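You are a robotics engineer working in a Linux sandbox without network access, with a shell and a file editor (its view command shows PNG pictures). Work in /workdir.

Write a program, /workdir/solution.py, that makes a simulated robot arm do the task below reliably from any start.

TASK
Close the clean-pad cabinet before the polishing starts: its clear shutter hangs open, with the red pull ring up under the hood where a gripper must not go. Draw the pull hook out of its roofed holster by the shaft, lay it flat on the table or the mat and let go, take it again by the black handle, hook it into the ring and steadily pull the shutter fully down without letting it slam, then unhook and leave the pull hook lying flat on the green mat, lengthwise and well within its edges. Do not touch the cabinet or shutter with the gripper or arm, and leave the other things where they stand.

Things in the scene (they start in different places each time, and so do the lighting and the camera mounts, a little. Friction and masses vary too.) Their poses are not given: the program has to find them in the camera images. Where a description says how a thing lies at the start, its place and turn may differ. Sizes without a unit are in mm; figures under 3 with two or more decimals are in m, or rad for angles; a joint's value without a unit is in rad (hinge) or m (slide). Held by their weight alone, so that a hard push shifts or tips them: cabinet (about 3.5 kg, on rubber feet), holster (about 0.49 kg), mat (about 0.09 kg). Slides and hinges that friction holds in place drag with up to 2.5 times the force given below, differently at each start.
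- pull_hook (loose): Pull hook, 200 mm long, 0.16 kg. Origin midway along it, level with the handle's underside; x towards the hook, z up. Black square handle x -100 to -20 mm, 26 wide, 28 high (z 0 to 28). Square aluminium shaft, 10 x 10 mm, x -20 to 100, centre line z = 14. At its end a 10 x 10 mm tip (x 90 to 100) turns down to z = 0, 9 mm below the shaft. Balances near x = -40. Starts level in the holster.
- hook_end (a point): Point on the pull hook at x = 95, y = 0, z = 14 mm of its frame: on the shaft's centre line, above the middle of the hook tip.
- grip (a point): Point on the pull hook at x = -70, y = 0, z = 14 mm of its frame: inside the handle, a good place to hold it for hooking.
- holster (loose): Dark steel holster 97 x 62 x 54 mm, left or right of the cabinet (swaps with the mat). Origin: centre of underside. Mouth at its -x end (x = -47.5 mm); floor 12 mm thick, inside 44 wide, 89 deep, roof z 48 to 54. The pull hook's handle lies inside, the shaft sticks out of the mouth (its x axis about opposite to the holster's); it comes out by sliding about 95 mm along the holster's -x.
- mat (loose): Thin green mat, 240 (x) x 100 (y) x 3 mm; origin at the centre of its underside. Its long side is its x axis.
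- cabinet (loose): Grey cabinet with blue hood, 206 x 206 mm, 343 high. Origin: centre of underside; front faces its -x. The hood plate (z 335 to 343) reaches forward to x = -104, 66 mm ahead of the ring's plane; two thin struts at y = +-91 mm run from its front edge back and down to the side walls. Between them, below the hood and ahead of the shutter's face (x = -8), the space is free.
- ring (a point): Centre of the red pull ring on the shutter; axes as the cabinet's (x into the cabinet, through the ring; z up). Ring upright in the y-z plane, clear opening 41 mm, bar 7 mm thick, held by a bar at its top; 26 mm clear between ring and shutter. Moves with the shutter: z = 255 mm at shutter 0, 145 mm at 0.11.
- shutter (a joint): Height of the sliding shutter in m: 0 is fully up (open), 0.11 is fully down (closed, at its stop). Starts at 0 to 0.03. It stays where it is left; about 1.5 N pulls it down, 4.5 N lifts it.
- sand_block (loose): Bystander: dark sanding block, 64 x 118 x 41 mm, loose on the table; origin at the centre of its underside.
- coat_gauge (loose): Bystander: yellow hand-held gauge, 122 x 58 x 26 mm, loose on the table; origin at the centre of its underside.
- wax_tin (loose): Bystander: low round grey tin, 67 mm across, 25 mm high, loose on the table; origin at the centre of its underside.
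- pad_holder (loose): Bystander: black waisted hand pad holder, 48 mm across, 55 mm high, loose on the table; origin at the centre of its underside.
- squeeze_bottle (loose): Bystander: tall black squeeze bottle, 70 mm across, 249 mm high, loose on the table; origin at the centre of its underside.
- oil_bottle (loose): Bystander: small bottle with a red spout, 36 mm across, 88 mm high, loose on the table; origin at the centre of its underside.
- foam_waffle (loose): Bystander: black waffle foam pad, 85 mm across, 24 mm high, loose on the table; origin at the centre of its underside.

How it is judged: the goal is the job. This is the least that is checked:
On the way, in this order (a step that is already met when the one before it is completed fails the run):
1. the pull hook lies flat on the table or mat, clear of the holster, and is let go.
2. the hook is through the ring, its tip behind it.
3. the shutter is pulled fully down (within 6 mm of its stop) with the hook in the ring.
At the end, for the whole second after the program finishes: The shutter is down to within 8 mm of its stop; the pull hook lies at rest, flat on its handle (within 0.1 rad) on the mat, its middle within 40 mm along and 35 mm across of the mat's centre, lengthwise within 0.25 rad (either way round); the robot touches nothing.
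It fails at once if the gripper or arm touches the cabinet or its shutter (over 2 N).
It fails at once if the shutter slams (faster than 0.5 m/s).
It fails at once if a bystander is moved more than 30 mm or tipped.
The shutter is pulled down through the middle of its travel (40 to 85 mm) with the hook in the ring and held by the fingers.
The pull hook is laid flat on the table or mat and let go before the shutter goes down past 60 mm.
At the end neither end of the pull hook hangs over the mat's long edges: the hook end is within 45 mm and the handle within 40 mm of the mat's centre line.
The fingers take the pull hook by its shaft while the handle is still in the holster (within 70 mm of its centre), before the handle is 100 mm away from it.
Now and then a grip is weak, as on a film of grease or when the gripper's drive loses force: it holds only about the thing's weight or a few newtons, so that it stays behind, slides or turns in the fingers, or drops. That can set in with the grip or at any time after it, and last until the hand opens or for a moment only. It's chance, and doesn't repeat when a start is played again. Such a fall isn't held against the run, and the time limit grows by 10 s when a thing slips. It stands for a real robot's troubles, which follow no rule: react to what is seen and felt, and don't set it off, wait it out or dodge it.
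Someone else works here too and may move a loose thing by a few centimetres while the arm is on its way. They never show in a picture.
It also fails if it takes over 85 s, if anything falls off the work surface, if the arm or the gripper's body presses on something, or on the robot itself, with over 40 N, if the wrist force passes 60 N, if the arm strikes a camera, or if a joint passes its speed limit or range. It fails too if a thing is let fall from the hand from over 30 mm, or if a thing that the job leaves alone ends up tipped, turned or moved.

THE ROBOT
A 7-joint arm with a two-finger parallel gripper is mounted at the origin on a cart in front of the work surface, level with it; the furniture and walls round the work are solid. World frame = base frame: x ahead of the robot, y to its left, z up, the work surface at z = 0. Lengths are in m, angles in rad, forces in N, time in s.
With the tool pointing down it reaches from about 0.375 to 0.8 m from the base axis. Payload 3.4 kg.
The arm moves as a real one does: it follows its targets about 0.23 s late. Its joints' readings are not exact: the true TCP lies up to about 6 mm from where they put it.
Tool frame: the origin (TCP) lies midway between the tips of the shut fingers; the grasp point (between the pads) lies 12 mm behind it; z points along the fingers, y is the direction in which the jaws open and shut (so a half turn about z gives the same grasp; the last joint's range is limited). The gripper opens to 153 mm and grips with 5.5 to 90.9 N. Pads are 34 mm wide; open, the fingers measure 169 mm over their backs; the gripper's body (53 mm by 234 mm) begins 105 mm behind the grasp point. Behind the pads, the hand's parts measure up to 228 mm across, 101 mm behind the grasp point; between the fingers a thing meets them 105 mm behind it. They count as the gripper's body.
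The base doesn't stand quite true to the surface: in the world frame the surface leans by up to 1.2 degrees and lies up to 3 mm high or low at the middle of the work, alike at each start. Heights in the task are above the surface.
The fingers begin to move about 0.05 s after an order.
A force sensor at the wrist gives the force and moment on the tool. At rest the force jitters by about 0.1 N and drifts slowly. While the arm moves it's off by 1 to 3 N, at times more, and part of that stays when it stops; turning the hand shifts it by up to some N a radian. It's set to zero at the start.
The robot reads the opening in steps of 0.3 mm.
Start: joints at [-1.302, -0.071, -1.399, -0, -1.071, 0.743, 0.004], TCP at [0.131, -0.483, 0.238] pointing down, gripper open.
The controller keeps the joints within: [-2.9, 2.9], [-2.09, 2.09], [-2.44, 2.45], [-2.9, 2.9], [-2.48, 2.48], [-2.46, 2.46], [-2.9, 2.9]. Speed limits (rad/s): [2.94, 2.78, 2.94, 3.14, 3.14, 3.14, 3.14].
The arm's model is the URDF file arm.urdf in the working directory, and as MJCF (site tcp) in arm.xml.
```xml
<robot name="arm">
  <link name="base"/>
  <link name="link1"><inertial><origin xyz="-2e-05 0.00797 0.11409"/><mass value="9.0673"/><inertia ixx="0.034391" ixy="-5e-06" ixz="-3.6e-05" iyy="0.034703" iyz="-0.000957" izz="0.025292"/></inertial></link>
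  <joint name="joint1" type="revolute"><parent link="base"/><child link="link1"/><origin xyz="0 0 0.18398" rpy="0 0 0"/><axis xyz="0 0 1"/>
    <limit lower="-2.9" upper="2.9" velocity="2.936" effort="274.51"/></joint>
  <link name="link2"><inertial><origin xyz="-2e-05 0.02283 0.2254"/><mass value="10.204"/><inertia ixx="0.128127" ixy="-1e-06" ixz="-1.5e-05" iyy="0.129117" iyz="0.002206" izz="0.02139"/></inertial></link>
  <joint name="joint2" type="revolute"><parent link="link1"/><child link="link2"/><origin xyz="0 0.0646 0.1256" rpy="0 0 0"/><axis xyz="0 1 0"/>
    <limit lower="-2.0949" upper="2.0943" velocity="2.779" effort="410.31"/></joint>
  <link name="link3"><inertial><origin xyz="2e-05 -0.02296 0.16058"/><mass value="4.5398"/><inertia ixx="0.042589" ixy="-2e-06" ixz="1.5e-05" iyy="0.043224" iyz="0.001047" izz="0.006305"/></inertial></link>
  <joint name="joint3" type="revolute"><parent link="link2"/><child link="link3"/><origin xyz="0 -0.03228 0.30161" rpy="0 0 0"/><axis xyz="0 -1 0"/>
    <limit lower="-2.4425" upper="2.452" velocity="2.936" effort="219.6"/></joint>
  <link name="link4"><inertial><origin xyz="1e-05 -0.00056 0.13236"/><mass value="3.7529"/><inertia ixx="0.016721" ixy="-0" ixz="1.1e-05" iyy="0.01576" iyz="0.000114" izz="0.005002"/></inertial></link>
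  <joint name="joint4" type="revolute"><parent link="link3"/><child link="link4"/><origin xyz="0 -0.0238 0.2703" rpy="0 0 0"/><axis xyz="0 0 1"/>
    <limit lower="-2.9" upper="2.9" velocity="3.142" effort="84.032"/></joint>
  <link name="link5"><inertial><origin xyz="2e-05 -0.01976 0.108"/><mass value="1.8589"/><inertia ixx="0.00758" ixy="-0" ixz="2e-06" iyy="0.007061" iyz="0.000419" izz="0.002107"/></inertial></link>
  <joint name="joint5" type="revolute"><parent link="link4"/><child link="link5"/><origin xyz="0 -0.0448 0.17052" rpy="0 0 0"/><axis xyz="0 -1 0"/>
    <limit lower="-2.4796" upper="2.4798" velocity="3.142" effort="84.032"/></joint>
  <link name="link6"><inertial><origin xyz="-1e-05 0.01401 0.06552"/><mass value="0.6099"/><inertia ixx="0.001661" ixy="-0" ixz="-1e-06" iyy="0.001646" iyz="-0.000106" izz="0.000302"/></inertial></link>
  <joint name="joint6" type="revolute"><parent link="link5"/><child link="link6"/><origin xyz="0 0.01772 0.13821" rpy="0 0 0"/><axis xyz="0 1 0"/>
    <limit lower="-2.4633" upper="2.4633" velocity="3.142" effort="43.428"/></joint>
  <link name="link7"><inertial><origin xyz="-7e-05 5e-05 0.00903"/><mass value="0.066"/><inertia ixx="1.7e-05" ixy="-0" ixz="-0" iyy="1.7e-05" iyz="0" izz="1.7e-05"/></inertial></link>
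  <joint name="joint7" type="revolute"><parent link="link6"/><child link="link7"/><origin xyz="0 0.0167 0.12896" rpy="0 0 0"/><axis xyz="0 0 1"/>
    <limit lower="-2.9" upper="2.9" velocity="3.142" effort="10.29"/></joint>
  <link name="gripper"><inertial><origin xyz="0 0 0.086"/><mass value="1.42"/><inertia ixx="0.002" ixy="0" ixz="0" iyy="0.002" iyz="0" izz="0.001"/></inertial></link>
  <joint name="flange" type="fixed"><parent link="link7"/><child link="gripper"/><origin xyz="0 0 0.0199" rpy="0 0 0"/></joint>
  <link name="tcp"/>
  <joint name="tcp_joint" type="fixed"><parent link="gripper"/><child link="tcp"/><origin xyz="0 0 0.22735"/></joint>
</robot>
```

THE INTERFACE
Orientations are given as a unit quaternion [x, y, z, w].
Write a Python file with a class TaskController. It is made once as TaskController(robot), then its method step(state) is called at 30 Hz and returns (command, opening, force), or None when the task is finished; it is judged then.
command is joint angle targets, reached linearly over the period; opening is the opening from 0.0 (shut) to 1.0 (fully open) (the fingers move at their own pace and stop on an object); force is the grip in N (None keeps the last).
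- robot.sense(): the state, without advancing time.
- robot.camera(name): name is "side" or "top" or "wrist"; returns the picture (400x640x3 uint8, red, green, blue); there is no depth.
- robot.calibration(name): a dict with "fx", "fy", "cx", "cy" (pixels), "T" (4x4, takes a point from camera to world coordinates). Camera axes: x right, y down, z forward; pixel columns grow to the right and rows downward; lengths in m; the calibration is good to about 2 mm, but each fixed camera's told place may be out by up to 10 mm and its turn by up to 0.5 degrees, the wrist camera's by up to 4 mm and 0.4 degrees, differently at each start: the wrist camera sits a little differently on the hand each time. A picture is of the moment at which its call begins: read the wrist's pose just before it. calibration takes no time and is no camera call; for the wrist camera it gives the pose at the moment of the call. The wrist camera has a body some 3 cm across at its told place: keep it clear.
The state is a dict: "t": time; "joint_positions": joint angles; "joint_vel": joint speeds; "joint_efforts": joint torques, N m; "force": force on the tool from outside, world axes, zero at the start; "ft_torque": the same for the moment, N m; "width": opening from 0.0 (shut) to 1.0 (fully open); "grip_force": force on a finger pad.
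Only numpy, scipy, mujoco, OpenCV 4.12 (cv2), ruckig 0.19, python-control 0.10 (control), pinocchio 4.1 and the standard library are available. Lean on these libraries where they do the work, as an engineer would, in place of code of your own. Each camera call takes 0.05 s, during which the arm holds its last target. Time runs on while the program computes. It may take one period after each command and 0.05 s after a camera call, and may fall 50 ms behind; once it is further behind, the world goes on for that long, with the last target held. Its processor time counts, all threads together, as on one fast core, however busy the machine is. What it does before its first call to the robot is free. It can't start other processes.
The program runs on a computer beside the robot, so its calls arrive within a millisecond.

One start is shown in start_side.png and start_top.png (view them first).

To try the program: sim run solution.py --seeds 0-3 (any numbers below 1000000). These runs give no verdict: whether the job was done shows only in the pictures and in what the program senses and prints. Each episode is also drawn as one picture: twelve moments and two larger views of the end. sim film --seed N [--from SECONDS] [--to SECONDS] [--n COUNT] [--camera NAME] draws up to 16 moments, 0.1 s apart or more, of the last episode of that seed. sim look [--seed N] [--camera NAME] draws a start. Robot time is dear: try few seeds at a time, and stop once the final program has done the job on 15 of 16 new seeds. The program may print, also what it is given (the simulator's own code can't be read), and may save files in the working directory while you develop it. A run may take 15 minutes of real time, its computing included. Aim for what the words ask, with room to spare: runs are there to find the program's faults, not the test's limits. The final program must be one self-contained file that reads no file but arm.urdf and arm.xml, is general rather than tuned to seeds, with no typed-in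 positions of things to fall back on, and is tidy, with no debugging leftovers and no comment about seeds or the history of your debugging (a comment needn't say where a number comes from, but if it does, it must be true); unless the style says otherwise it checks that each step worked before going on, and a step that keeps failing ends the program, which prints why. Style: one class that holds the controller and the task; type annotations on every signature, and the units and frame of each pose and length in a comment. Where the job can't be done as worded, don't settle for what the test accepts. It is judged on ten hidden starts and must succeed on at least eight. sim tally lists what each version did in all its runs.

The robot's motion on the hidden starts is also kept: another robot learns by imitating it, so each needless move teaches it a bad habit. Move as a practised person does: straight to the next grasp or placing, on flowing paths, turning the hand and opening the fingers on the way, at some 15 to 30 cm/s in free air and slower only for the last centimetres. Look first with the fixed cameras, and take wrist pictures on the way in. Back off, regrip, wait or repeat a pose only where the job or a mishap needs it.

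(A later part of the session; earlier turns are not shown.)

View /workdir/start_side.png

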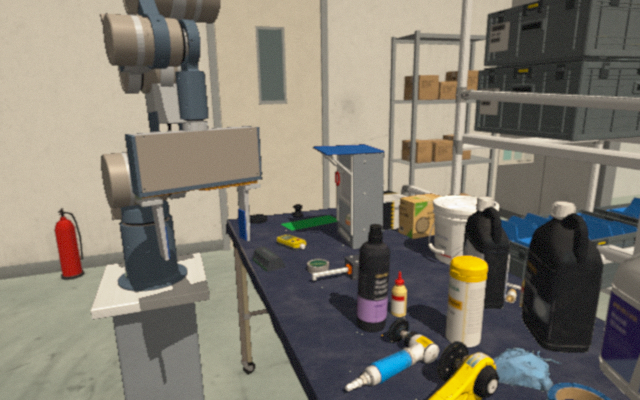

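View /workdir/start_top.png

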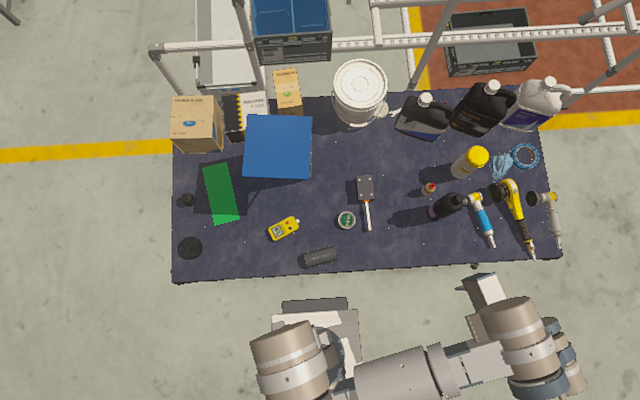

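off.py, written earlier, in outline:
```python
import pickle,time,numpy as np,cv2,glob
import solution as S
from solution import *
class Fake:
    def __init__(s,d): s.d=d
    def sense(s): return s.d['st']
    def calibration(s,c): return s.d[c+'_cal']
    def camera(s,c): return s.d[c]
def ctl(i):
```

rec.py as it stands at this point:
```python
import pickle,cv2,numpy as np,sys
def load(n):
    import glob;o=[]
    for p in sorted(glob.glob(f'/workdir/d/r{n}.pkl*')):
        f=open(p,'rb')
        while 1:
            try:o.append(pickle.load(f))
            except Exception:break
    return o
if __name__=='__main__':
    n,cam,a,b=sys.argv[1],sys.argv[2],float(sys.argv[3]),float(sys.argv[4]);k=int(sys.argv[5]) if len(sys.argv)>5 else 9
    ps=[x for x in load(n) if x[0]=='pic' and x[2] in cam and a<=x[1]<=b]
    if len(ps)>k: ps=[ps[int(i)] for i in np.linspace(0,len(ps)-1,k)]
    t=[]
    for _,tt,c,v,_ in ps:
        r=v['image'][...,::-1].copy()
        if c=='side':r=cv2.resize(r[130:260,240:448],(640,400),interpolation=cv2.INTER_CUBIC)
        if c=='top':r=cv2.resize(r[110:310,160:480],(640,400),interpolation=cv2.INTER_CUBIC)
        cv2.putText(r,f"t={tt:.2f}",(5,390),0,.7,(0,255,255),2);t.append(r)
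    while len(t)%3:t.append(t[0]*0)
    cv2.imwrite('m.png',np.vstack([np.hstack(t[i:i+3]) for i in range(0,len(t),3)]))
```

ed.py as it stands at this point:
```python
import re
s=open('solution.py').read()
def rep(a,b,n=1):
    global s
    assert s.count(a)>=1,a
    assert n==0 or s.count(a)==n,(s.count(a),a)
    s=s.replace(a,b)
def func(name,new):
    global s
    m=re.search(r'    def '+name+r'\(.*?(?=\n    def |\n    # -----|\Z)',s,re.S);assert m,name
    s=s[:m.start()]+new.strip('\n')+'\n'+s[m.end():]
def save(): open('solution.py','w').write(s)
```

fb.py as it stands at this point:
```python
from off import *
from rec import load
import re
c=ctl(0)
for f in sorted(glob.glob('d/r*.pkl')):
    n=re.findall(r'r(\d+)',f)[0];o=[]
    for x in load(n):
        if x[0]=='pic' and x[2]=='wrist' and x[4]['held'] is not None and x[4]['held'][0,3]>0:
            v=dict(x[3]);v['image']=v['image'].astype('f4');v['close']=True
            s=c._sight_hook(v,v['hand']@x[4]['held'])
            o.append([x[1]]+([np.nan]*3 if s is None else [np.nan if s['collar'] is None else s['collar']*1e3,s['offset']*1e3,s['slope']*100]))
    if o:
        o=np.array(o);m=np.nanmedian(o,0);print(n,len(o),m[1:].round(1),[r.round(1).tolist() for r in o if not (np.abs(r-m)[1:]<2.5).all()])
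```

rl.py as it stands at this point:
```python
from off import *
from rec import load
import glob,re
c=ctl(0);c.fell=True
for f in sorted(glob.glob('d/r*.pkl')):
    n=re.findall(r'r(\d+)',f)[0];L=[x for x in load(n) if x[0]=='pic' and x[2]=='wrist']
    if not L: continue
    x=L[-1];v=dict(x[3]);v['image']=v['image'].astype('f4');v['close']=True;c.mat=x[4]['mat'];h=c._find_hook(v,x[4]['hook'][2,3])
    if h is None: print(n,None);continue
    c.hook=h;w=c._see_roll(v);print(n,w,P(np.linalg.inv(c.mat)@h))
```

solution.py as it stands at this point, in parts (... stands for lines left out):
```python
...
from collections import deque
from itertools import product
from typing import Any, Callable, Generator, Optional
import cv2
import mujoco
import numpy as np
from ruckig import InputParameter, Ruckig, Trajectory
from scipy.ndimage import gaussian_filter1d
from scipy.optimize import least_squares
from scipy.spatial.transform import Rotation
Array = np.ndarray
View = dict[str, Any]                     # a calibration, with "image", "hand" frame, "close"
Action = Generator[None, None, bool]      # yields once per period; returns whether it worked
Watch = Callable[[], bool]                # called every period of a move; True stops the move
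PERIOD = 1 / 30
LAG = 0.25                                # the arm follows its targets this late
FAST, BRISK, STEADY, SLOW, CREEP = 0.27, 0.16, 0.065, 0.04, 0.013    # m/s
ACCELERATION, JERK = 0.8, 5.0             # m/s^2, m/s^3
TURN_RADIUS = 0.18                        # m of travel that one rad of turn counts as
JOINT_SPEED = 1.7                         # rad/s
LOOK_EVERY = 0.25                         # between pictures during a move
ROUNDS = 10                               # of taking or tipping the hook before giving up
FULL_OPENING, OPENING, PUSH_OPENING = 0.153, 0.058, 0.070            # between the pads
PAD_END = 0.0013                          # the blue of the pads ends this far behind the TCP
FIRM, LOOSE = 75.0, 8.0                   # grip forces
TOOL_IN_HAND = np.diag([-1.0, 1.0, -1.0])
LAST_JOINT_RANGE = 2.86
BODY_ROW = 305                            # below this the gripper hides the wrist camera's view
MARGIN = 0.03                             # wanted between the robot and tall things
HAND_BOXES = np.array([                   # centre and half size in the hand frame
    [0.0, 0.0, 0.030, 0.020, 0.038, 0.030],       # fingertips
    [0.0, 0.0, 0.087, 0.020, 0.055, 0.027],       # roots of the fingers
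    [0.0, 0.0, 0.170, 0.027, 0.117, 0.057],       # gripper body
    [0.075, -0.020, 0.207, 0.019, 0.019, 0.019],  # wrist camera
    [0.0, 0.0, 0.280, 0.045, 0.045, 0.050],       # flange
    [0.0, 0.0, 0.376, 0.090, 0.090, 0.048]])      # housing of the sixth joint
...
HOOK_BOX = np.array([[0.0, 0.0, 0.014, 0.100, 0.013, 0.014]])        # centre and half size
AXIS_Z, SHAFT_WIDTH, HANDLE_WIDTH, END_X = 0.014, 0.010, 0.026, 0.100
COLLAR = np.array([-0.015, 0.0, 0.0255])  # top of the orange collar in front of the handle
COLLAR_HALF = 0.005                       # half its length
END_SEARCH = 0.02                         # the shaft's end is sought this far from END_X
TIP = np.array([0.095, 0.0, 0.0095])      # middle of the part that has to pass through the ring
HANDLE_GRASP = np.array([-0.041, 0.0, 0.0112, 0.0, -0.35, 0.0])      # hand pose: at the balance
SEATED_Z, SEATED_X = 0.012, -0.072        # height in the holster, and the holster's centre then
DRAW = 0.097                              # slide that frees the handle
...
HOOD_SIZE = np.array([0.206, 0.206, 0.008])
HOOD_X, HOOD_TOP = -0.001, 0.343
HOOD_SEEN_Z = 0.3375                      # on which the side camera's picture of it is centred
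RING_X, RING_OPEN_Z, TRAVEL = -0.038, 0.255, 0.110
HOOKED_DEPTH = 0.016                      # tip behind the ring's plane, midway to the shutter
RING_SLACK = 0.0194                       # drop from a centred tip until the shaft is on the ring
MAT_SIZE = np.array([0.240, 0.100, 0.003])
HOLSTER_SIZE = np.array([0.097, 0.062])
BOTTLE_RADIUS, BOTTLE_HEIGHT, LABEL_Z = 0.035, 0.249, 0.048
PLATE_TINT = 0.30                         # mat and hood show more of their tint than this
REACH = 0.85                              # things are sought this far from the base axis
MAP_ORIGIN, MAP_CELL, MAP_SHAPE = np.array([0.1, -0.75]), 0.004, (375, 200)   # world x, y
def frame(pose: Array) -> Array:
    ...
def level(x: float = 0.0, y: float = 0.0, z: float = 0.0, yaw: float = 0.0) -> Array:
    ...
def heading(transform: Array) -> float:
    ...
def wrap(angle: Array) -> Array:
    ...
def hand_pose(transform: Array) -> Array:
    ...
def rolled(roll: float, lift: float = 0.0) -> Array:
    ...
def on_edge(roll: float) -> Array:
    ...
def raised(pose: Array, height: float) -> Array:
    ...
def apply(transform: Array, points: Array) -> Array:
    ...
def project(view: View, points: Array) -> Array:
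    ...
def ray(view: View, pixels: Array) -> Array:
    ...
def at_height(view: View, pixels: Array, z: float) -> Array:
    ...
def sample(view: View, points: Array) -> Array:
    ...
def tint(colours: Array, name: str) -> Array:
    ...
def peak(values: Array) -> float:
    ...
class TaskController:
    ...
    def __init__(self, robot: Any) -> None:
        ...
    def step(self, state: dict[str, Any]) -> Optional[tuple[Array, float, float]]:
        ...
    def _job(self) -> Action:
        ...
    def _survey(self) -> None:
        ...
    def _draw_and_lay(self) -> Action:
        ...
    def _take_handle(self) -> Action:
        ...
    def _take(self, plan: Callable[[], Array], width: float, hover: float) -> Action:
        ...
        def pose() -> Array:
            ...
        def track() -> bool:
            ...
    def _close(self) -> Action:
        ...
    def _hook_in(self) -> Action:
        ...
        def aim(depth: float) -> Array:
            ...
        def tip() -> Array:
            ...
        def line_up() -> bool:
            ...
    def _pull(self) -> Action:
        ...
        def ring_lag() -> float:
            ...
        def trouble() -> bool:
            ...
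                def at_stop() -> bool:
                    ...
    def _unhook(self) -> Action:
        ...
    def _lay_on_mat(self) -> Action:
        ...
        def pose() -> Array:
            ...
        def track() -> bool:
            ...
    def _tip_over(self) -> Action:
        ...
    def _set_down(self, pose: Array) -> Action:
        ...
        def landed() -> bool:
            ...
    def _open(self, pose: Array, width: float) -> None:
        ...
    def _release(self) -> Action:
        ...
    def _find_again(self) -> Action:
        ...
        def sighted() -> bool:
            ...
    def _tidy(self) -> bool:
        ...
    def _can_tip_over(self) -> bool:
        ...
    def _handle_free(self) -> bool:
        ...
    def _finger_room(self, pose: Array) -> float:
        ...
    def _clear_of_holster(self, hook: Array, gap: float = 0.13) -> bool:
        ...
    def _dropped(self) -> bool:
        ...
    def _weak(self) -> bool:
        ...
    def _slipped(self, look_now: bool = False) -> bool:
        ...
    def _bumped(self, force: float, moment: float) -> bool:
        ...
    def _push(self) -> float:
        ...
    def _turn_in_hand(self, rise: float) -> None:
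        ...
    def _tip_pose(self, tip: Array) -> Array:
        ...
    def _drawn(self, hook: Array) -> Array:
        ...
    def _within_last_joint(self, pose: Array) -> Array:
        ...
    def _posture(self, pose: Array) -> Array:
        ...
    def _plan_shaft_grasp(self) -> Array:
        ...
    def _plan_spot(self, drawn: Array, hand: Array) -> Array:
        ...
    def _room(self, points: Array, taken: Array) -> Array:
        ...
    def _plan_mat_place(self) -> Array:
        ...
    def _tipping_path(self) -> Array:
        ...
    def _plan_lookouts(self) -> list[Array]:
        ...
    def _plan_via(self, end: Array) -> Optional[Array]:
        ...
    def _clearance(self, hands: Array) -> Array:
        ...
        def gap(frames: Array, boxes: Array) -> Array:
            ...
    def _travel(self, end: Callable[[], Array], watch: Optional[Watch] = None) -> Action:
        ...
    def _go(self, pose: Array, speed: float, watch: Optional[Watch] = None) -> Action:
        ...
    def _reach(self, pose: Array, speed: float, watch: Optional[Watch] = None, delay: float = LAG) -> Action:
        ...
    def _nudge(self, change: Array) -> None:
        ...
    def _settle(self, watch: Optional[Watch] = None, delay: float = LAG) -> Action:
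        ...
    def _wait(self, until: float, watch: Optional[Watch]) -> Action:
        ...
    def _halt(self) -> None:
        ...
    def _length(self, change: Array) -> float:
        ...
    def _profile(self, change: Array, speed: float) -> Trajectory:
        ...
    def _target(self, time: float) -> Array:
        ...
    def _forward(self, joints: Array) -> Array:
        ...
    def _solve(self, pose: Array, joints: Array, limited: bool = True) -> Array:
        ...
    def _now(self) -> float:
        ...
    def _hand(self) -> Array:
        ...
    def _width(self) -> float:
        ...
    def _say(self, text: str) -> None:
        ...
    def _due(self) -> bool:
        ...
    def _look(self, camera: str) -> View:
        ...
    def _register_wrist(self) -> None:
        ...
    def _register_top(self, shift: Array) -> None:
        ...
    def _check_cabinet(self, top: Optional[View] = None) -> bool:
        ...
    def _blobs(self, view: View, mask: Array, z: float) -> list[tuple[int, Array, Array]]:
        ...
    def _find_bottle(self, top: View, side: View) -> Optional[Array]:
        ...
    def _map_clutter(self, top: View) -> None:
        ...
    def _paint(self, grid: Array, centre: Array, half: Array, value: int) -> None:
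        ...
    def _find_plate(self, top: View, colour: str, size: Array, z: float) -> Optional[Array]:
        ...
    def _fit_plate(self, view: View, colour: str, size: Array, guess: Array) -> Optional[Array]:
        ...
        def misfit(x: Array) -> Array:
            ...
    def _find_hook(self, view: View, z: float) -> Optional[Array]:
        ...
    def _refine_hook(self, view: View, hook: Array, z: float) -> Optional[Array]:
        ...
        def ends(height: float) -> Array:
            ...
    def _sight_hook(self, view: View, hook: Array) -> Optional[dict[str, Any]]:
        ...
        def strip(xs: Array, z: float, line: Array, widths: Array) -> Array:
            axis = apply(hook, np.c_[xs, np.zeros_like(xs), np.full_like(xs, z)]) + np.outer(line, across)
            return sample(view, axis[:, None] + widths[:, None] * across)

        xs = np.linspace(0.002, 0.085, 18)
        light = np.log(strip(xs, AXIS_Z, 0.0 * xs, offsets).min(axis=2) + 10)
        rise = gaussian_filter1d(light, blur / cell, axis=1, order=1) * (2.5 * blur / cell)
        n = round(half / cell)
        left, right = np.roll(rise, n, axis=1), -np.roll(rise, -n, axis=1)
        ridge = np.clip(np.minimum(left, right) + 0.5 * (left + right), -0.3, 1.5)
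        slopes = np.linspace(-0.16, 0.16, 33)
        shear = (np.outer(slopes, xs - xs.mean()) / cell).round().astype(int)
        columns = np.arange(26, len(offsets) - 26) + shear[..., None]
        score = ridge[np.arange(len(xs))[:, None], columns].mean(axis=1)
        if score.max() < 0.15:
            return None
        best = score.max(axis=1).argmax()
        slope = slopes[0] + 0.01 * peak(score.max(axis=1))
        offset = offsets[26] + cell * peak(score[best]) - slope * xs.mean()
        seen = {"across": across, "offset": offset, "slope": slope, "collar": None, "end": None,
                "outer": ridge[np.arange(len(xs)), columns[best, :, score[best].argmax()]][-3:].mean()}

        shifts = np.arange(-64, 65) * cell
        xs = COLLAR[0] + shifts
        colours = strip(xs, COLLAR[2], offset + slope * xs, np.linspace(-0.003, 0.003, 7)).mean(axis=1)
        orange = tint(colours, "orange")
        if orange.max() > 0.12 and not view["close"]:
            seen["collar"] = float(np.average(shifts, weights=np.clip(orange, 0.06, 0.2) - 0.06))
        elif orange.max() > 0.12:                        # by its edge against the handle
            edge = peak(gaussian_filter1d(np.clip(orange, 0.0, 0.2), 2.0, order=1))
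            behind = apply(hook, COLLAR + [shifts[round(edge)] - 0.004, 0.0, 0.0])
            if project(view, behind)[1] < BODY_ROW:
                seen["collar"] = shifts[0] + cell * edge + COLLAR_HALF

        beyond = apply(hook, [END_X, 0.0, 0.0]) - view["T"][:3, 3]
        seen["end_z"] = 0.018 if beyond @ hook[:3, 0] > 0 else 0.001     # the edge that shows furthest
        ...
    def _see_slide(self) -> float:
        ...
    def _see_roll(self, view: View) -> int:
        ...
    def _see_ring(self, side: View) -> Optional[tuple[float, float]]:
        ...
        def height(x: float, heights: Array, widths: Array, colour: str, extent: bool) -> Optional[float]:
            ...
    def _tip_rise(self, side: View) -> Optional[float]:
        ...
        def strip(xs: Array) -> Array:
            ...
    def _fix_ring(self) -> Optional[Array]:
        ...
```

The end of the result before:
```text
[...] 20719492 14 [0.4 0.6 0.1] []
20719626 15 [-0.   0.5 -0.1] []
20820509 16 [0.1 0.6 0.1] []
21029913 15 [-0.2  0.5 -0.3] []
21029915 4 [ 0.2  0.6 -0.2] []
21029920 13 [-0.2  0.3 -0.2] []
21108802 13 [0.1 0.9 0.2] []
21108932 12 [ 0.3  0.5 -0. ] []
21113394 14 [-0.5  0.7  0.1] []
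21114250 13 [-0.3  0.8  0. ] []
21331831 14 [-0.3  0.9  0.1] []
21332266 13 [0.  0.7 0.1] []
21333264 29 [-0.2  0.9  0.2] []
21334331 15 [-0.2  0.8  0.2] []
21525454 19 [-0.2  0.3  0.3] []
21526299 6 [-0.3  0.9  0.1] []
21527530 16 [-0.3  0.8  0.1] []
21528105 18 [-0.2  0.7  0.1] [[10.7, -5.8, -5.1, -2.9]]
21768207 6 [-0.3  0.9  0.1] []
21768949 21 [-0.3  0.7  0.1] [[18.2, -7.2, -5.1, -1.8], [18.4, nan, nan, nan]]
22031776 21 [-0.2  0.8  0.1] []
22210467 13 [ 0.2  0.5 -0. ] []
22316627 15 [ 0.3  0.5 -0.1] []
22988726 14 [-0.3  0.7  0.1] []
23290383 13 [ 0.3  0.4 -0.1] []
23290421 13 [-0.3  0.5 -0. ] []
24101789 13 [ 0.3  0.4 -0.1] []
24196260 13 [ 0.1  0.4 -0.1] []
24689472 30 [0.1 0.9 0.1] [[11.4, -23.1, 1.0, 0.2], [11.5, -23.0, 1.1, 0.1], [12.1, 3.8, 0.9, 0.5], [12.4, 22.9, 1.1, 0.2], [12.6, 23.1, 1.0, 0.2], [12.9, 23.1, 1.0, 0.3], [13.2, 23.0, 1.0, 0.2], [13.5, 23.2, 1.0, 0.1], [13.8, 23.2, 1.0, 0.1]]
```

```bash
cd /workdir && cat > fc.py <<'EOF'
from off import *
from rec import load
np.set_printoptions(precision=2)
c=ctl(0)
x=[x for x in load('24689472') if x[0]=='pic' and x[2]=='wrist' and x[1]>11.35][0]
v=dict(x[3]);v['image']=v['image'].astype('f4');h=v['hand']@x[4]['held']
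xs=COLLAR[0]+np.arange(-64,65,3)*.0005
p=apply(h,np.stack(np.broadcast_arrays(xs[:,None],np.linspace(-.003,.003,7),COLLAR[2]),-1));col=sample(v,p).mean(1)
print(np.c_[(xs-COLLAR[0])*1e3,col.round(),tint(col,'orange')])
im=x[3]['image'][...,::-1].copy()
for q in project(v,p[::5,3]): cv2.circle(im,tuple(q.astype(int).tolist()),1,(255,0,255))
cv2.imwrite('m.png',cv2.resize(im,None,fx=2,fy=2))
EOF
python3 fc.py
```

View /workdir/m.png

```text
[[-32.    84.    71.    70.     0.01]
 [-30.5   89.    75.    74.     0.02]
 [-29.    96.    81.    79.     0.03]
 [-27.5  100.    83.    80.     0.06]
 [-26.   103.    85.    80.     0.07]
 [-24.5  106.    87.    81.     0.08]
 [-23.   110.    89.    83.     0.09]
 [-21.5  112.    90.    83.     0.11]
 [-20.   116.    93.    85.     0.12]
 [-18.5  119.    94.    85.     0.13]
 [-17.   122.    97.    87.     0.14]
 [-15.5  124.    98.    87.     0.15]
 [-14.   125.    97.    85.     0.17]
 [-12.5  129.   102.    90.     0.17]
 [-11.   131.   104.    90.     0.18]
 [ -9.5  133.   105.    91.     0.18]
 [ -8.   134.   106.    91.     0.18]
 [ -6.5  134.   106.    91.     0.18]
 [ -5.   141.   106.    85.     0.22]
 [ -3.5  243.   155.    71.     0.34]
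 [ -2.   255.   174.    76.     0.29]
 [ -0.5  255.   178.    77.     0.28]
 [  1.   255.   173.    74.     0.3 ]
 [  2.5  255.   167.    71.     0.32]
 [  4.   238.   153.    75.     0.33]
 [  5.5  230.   220.   211.     0.04]
 [  7.   249.   245.   240.     0.02]
 [  8.5  250.   246.   241.     0.01]
 [ 10.   250.   246.   241.     0.01]
 [ 11.5  250.   247.   241.     0.01]
 [ 13.   251.   247.   242.     0.01]
 [ 14.5  251.   247.   242.     0.01]
 [ 16.   251.   247.   242.     0.01]
 [ 17.5  251.   247.   243.     0.01]
 [ 19.   251.   248.   243.     0.01]
 [ 20.5  251.   248.   243.     0.01]
 [ 22.   251.   248.   243.     0.01]
 [ 23.5  251.   248.   244.     0.01]
 [ 25.   251.   248.   244.     0.01]
 [ 26.5  251.   248.   244.     0.01]
 [ 28.   251.   248.   244.     0.01]
 [ 29.5  251.   248.   244.     0.01]
 [ 31.   251.   248.   244.     0.01]]
```

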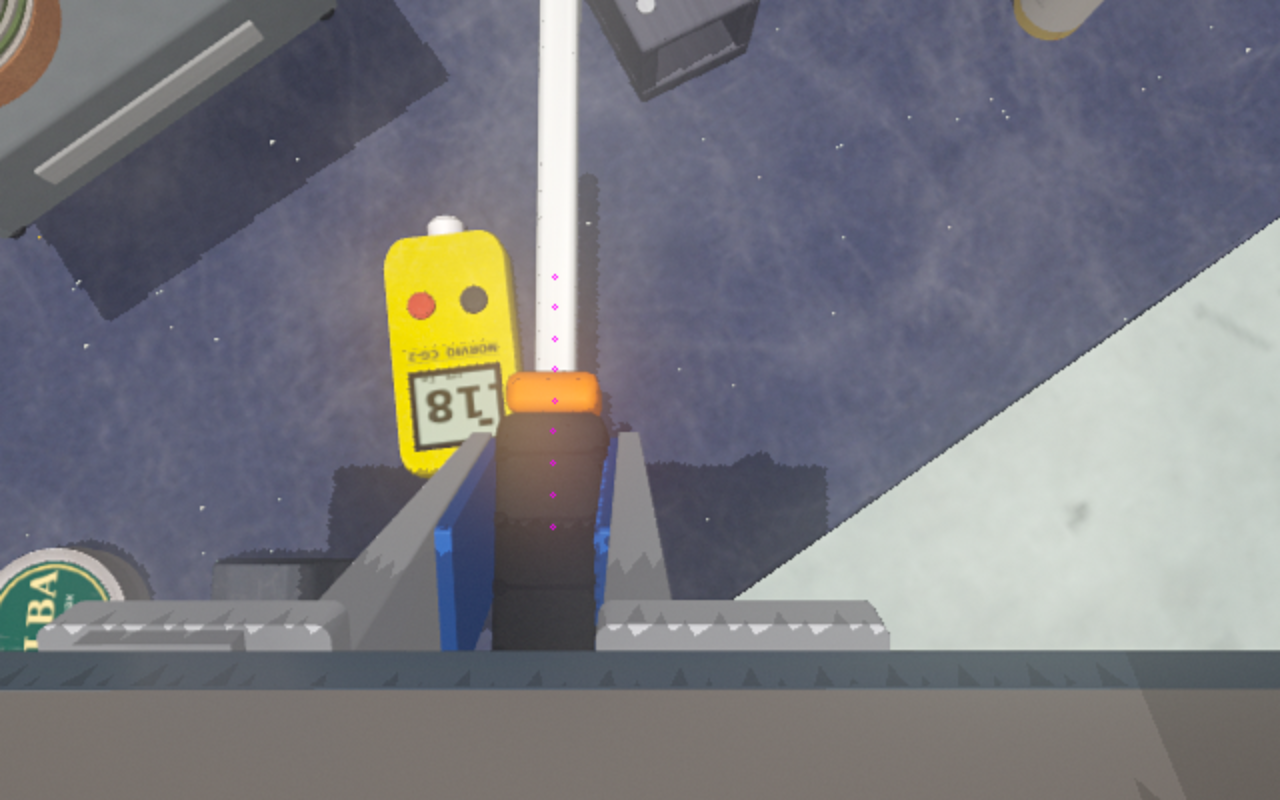

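```bash
cd /workdir && cat > e20.py <<'EOF'
from ed import *
rep('''            edge = peak(gaussian_filter1d(np.clip(orange, 0.0, 0.2), 2.0, order=1))
''','''            warmth = colours[:, 0] - colours[:, 2]       # unlike the tint, sharp even in glare
            edge = peak(gaussian_filter1d(np.clip(warmth, 0.0, 0.6 * warmth.max()), 2.0, order=1))
''')
save()
EOF
cat > fd.py <<'EOF'
from off import *
from rec import load
import re,bak18
c=ctl(0);b=bak18.TaskController(c.robot);D=[];miss=[0,0]
for f in sorted(glob.glob('d/r*.pkl')):
    n=re.findall(r'r(\d+)',f)[0]
    for x in load(n):
        if x[0]=='pic' and x[2]=='wrist' and x[4]['held'] is None and x[1]>1:
            v=dict(x[3]);v['image']=v['image'].astype('f4');v['close']=True;z=x[4]['hook'][2,3]
            p,q=b._find_hook(v,z),c._find_hook(v,z)
            if p is not None and q is not None:
                d=(np.linalg.inv(p)@q)[:3,3]*1e3;D.append(d)
                if np.abs(d).max()>2.5: print(n,round(x[1],1),d.round(1),'dz vs used',round((p[2,3]-z)*1e3,1),round((q[2,3]-z)*1e3,1))
            elif p is not None or q is not None: print(n,round(x[1],1),'old' if p is not None else 'new','only')
print(len(D),np.median(D,0),np.std(D,0))
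EOF
python3 e20.py; python3 fb.py | grep -v "\[\]"; python3 fd.py; python3 rl.py | awk '{print}' | tail -30
```

```text
21528105 18 [0.1 0.7 0.1] [[10.7, -5.3, -5.1, -2.9]]
21768949 21 [-0.   0.7  0.1] [[18.2, -7.0, -5.1, -1.8], [18.4, nan, nan, nan]]
24689472 30 [0.1 0.9 0.1] [[11.8, 23.1, 1.0, 0.3], [12.1, 23.1, 0.9, 0.5], [12.4, 23.2, 1.1, 0.2], [12.6, 23.1, 1.0, 0.2], [12.9, 23.2, 1.0, 0.3], [13.2, 23.1, 1.0, 0.2], [13.5, 23.1, 1.0, 0.1], [13.8, 23.1, 1.0, 0.1]]
20719626 2.8 new only
21029920 4.5 old only
22988726 7.3 new only
336 [ 0.0596  0.0382 -0.6728] [0.2729 0.0976 0.3861]
0 0 [-0.8  0.2  0.9  0.2]
20719492 0 [ 1.8 -0.2  0.9 -0.2]
20719626 0 [ 1.6  0.6  1.2 -0.1]
20820509 0 [-11.2  17.8   1.6   0.3]
21029913 0 [ 1.1 -0.1  1.8 -0.4]
21029915 0 [ 1.8  1.6  1.7 -0.6]
21029920 0 [ 0.3 -0.3  0.8 -0.3]
21108802 0 [ 1.1  0.9  2.  -0.1]
21108932 0 [ 1.4 -1.3  1.8 -0. ]
21113394 0 [ 1.   1.2  1.5 -0.2]
21114250 0 [1.6 0.2 2.3 0.3]
21331831 0 [ 0.7  1.   1.8 -0.2]
21332266 0 [ 1.3 -0.2  1.4  0.1]
21333264 0 [1.  0.5 1.7 0.1]
21334331 0 [2.4 0.9 0.8 0.1]
21525454 -1 [ 1.3 -0.6  0.9  0.6]
21526299 None
21527530 0 [0.8 0.6 1.8 0.1]
21528105 0 [1.4 0.7 1.4 0.1]
21768207 0 [-132.1 -337.4   -3.3  -63.8]
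21768949 0 [ 1.1  1.2  1.4 -0. ]
22031776 0 [ 1.1  1.1  1.6 -0.2]
22210467 0 [ 1.1 -0.7  0.3  0. ]
22316627 0 [ 1.1 -0.7  0.6 -0.2]
22988726 0 [ 1.   1.2  1.6 -0.2]
23290383 0 [ 1.3 -0.5  1.1 -0.1]
23290421 0 [1.3 1.  0.9 0.1]
24101789 0 [ 1.5 -1.   1.1 -0. ]
24196260 0 [ 1.2 -0.9  1.2 -0. ]
24689472 0 [ 0.4  0.4  1.2 -0. ]
```

```bash
cd /workdir && python3 off.py | grep -vc " cab "; md5sum solution.py; sim run solution.py --seeds 223-226; sim run solution.py --seeds 227-230
```

```text
0
11c22eab3498d5b7a7c881d404d1dab8  solution.py
seed 223: ran (23.93 s)
  peaks (forces smoothed over 0.04 s; joint_speed as a share of its limit): {'wrist_N': 18.06, 'joint_speed': 0.55}
  printed:
    22.6 s: shutter closed, hook on the mat
seed 224: ran (22.75 s)
  peaks (forces smoothed over 0.04 s; joint_speed as a share of its limit): {'wrist_N': 10.7, 'joint_speed': 0.52}
  printed:
    21.4 s: shutter closed, hook on the mat
seed 225: ran (22.82 s)
  peaks (forces smoothed over 0.04 s; joint_speed as a share of its limit): {'wrist_N': 20.82, 'joint_speed': 0.49}; upsets: ['cabinet was moved 20 mm at 15.2 s']
  printed:
    17.6 s: the cabinet was moved
    21.5 s: shutter closed, hook on the mat
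seed 226: ran (28.22 s)
  peaks (forces smoothed over 0.04 s; joint_speed as a share of its limit): {'wrist_N': 7.66, 'joint_speed': 0.55}; upsets: ['cabinet was moved 32 mm at 15.2 s']
  printed:
    16.0 s: the cabinet was moved
    16.0 s: the shutter stayed at 52 mm
    26.9 s: shutter closed, hook on the mat
seed 223 drawn, picture: /workdir/pics/film_113_223.png
seed 224 drawn, picture: /workdir/pics/film_113_224.png
seed 225 drawn, picture: /workdir/pics/film_113_225.png
seed 226 drawn, picture: /workdir/pics/film_113_226.png
4 run
seed 227: ran (24.15 s)
  peaks (forces smoothed over 0.04 s; joint_speed as a share of its limit): {'wrist_N': 18.8, 'joint_speed': 0.55}
  printed:
    22.9 s: shutter closed, hook on the mat
seed 228: ran (22.38 s)
  peaks (forces smoothed over 0.04 s; joint_speed as a share of its limit): {'wrist_N': 11.63, 'joint_speed': 0.44}
  printed:
    21.1 s: shutter closed, hook on the mat
seed 229: ran (23.25 s)
  peaks (forces smoothed over 0.04 s; joint_speed as a share of its limit): {'wrist_N': 17.9, 'joint_speed': 0.5}
  printed:
    21.9 s: shutter closed, hook on the mat
seed 230: ran (23.57 s)
  peaks (forces smoothed over 0.04 s; joint_speed as a share of its limit): {'wrist_N': 15.52, 'joint_speed': 0.48}
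  printed:
    22.3 s: shutter closed, hook on the mat
seed 227 drawn, picture: /workdir/pics/film_117_227.png
seed 228 drawn, picture: /workdir/pics/film_117_228.png
seed 229 drawn, picture: /workdir/pics/film_117_229.png
seed 230 drawn, picture: /workdir/pics/film_117_230.png
4 run
```

```bash
cd /workdir && sim film --seed 226 --from 14.4 --to 22 --n 16 --camera wrist; sim film --seed 225 --from 14.4 --to 18.8 --n 12 --camera wrist
```

View /workdir/pics/part_8_226.png

View /workdir/pics/part_9_225.png

```text
picture: /workdir/pics/part_8_226.png
picture: /workdir/pics/part_9_225.png
```

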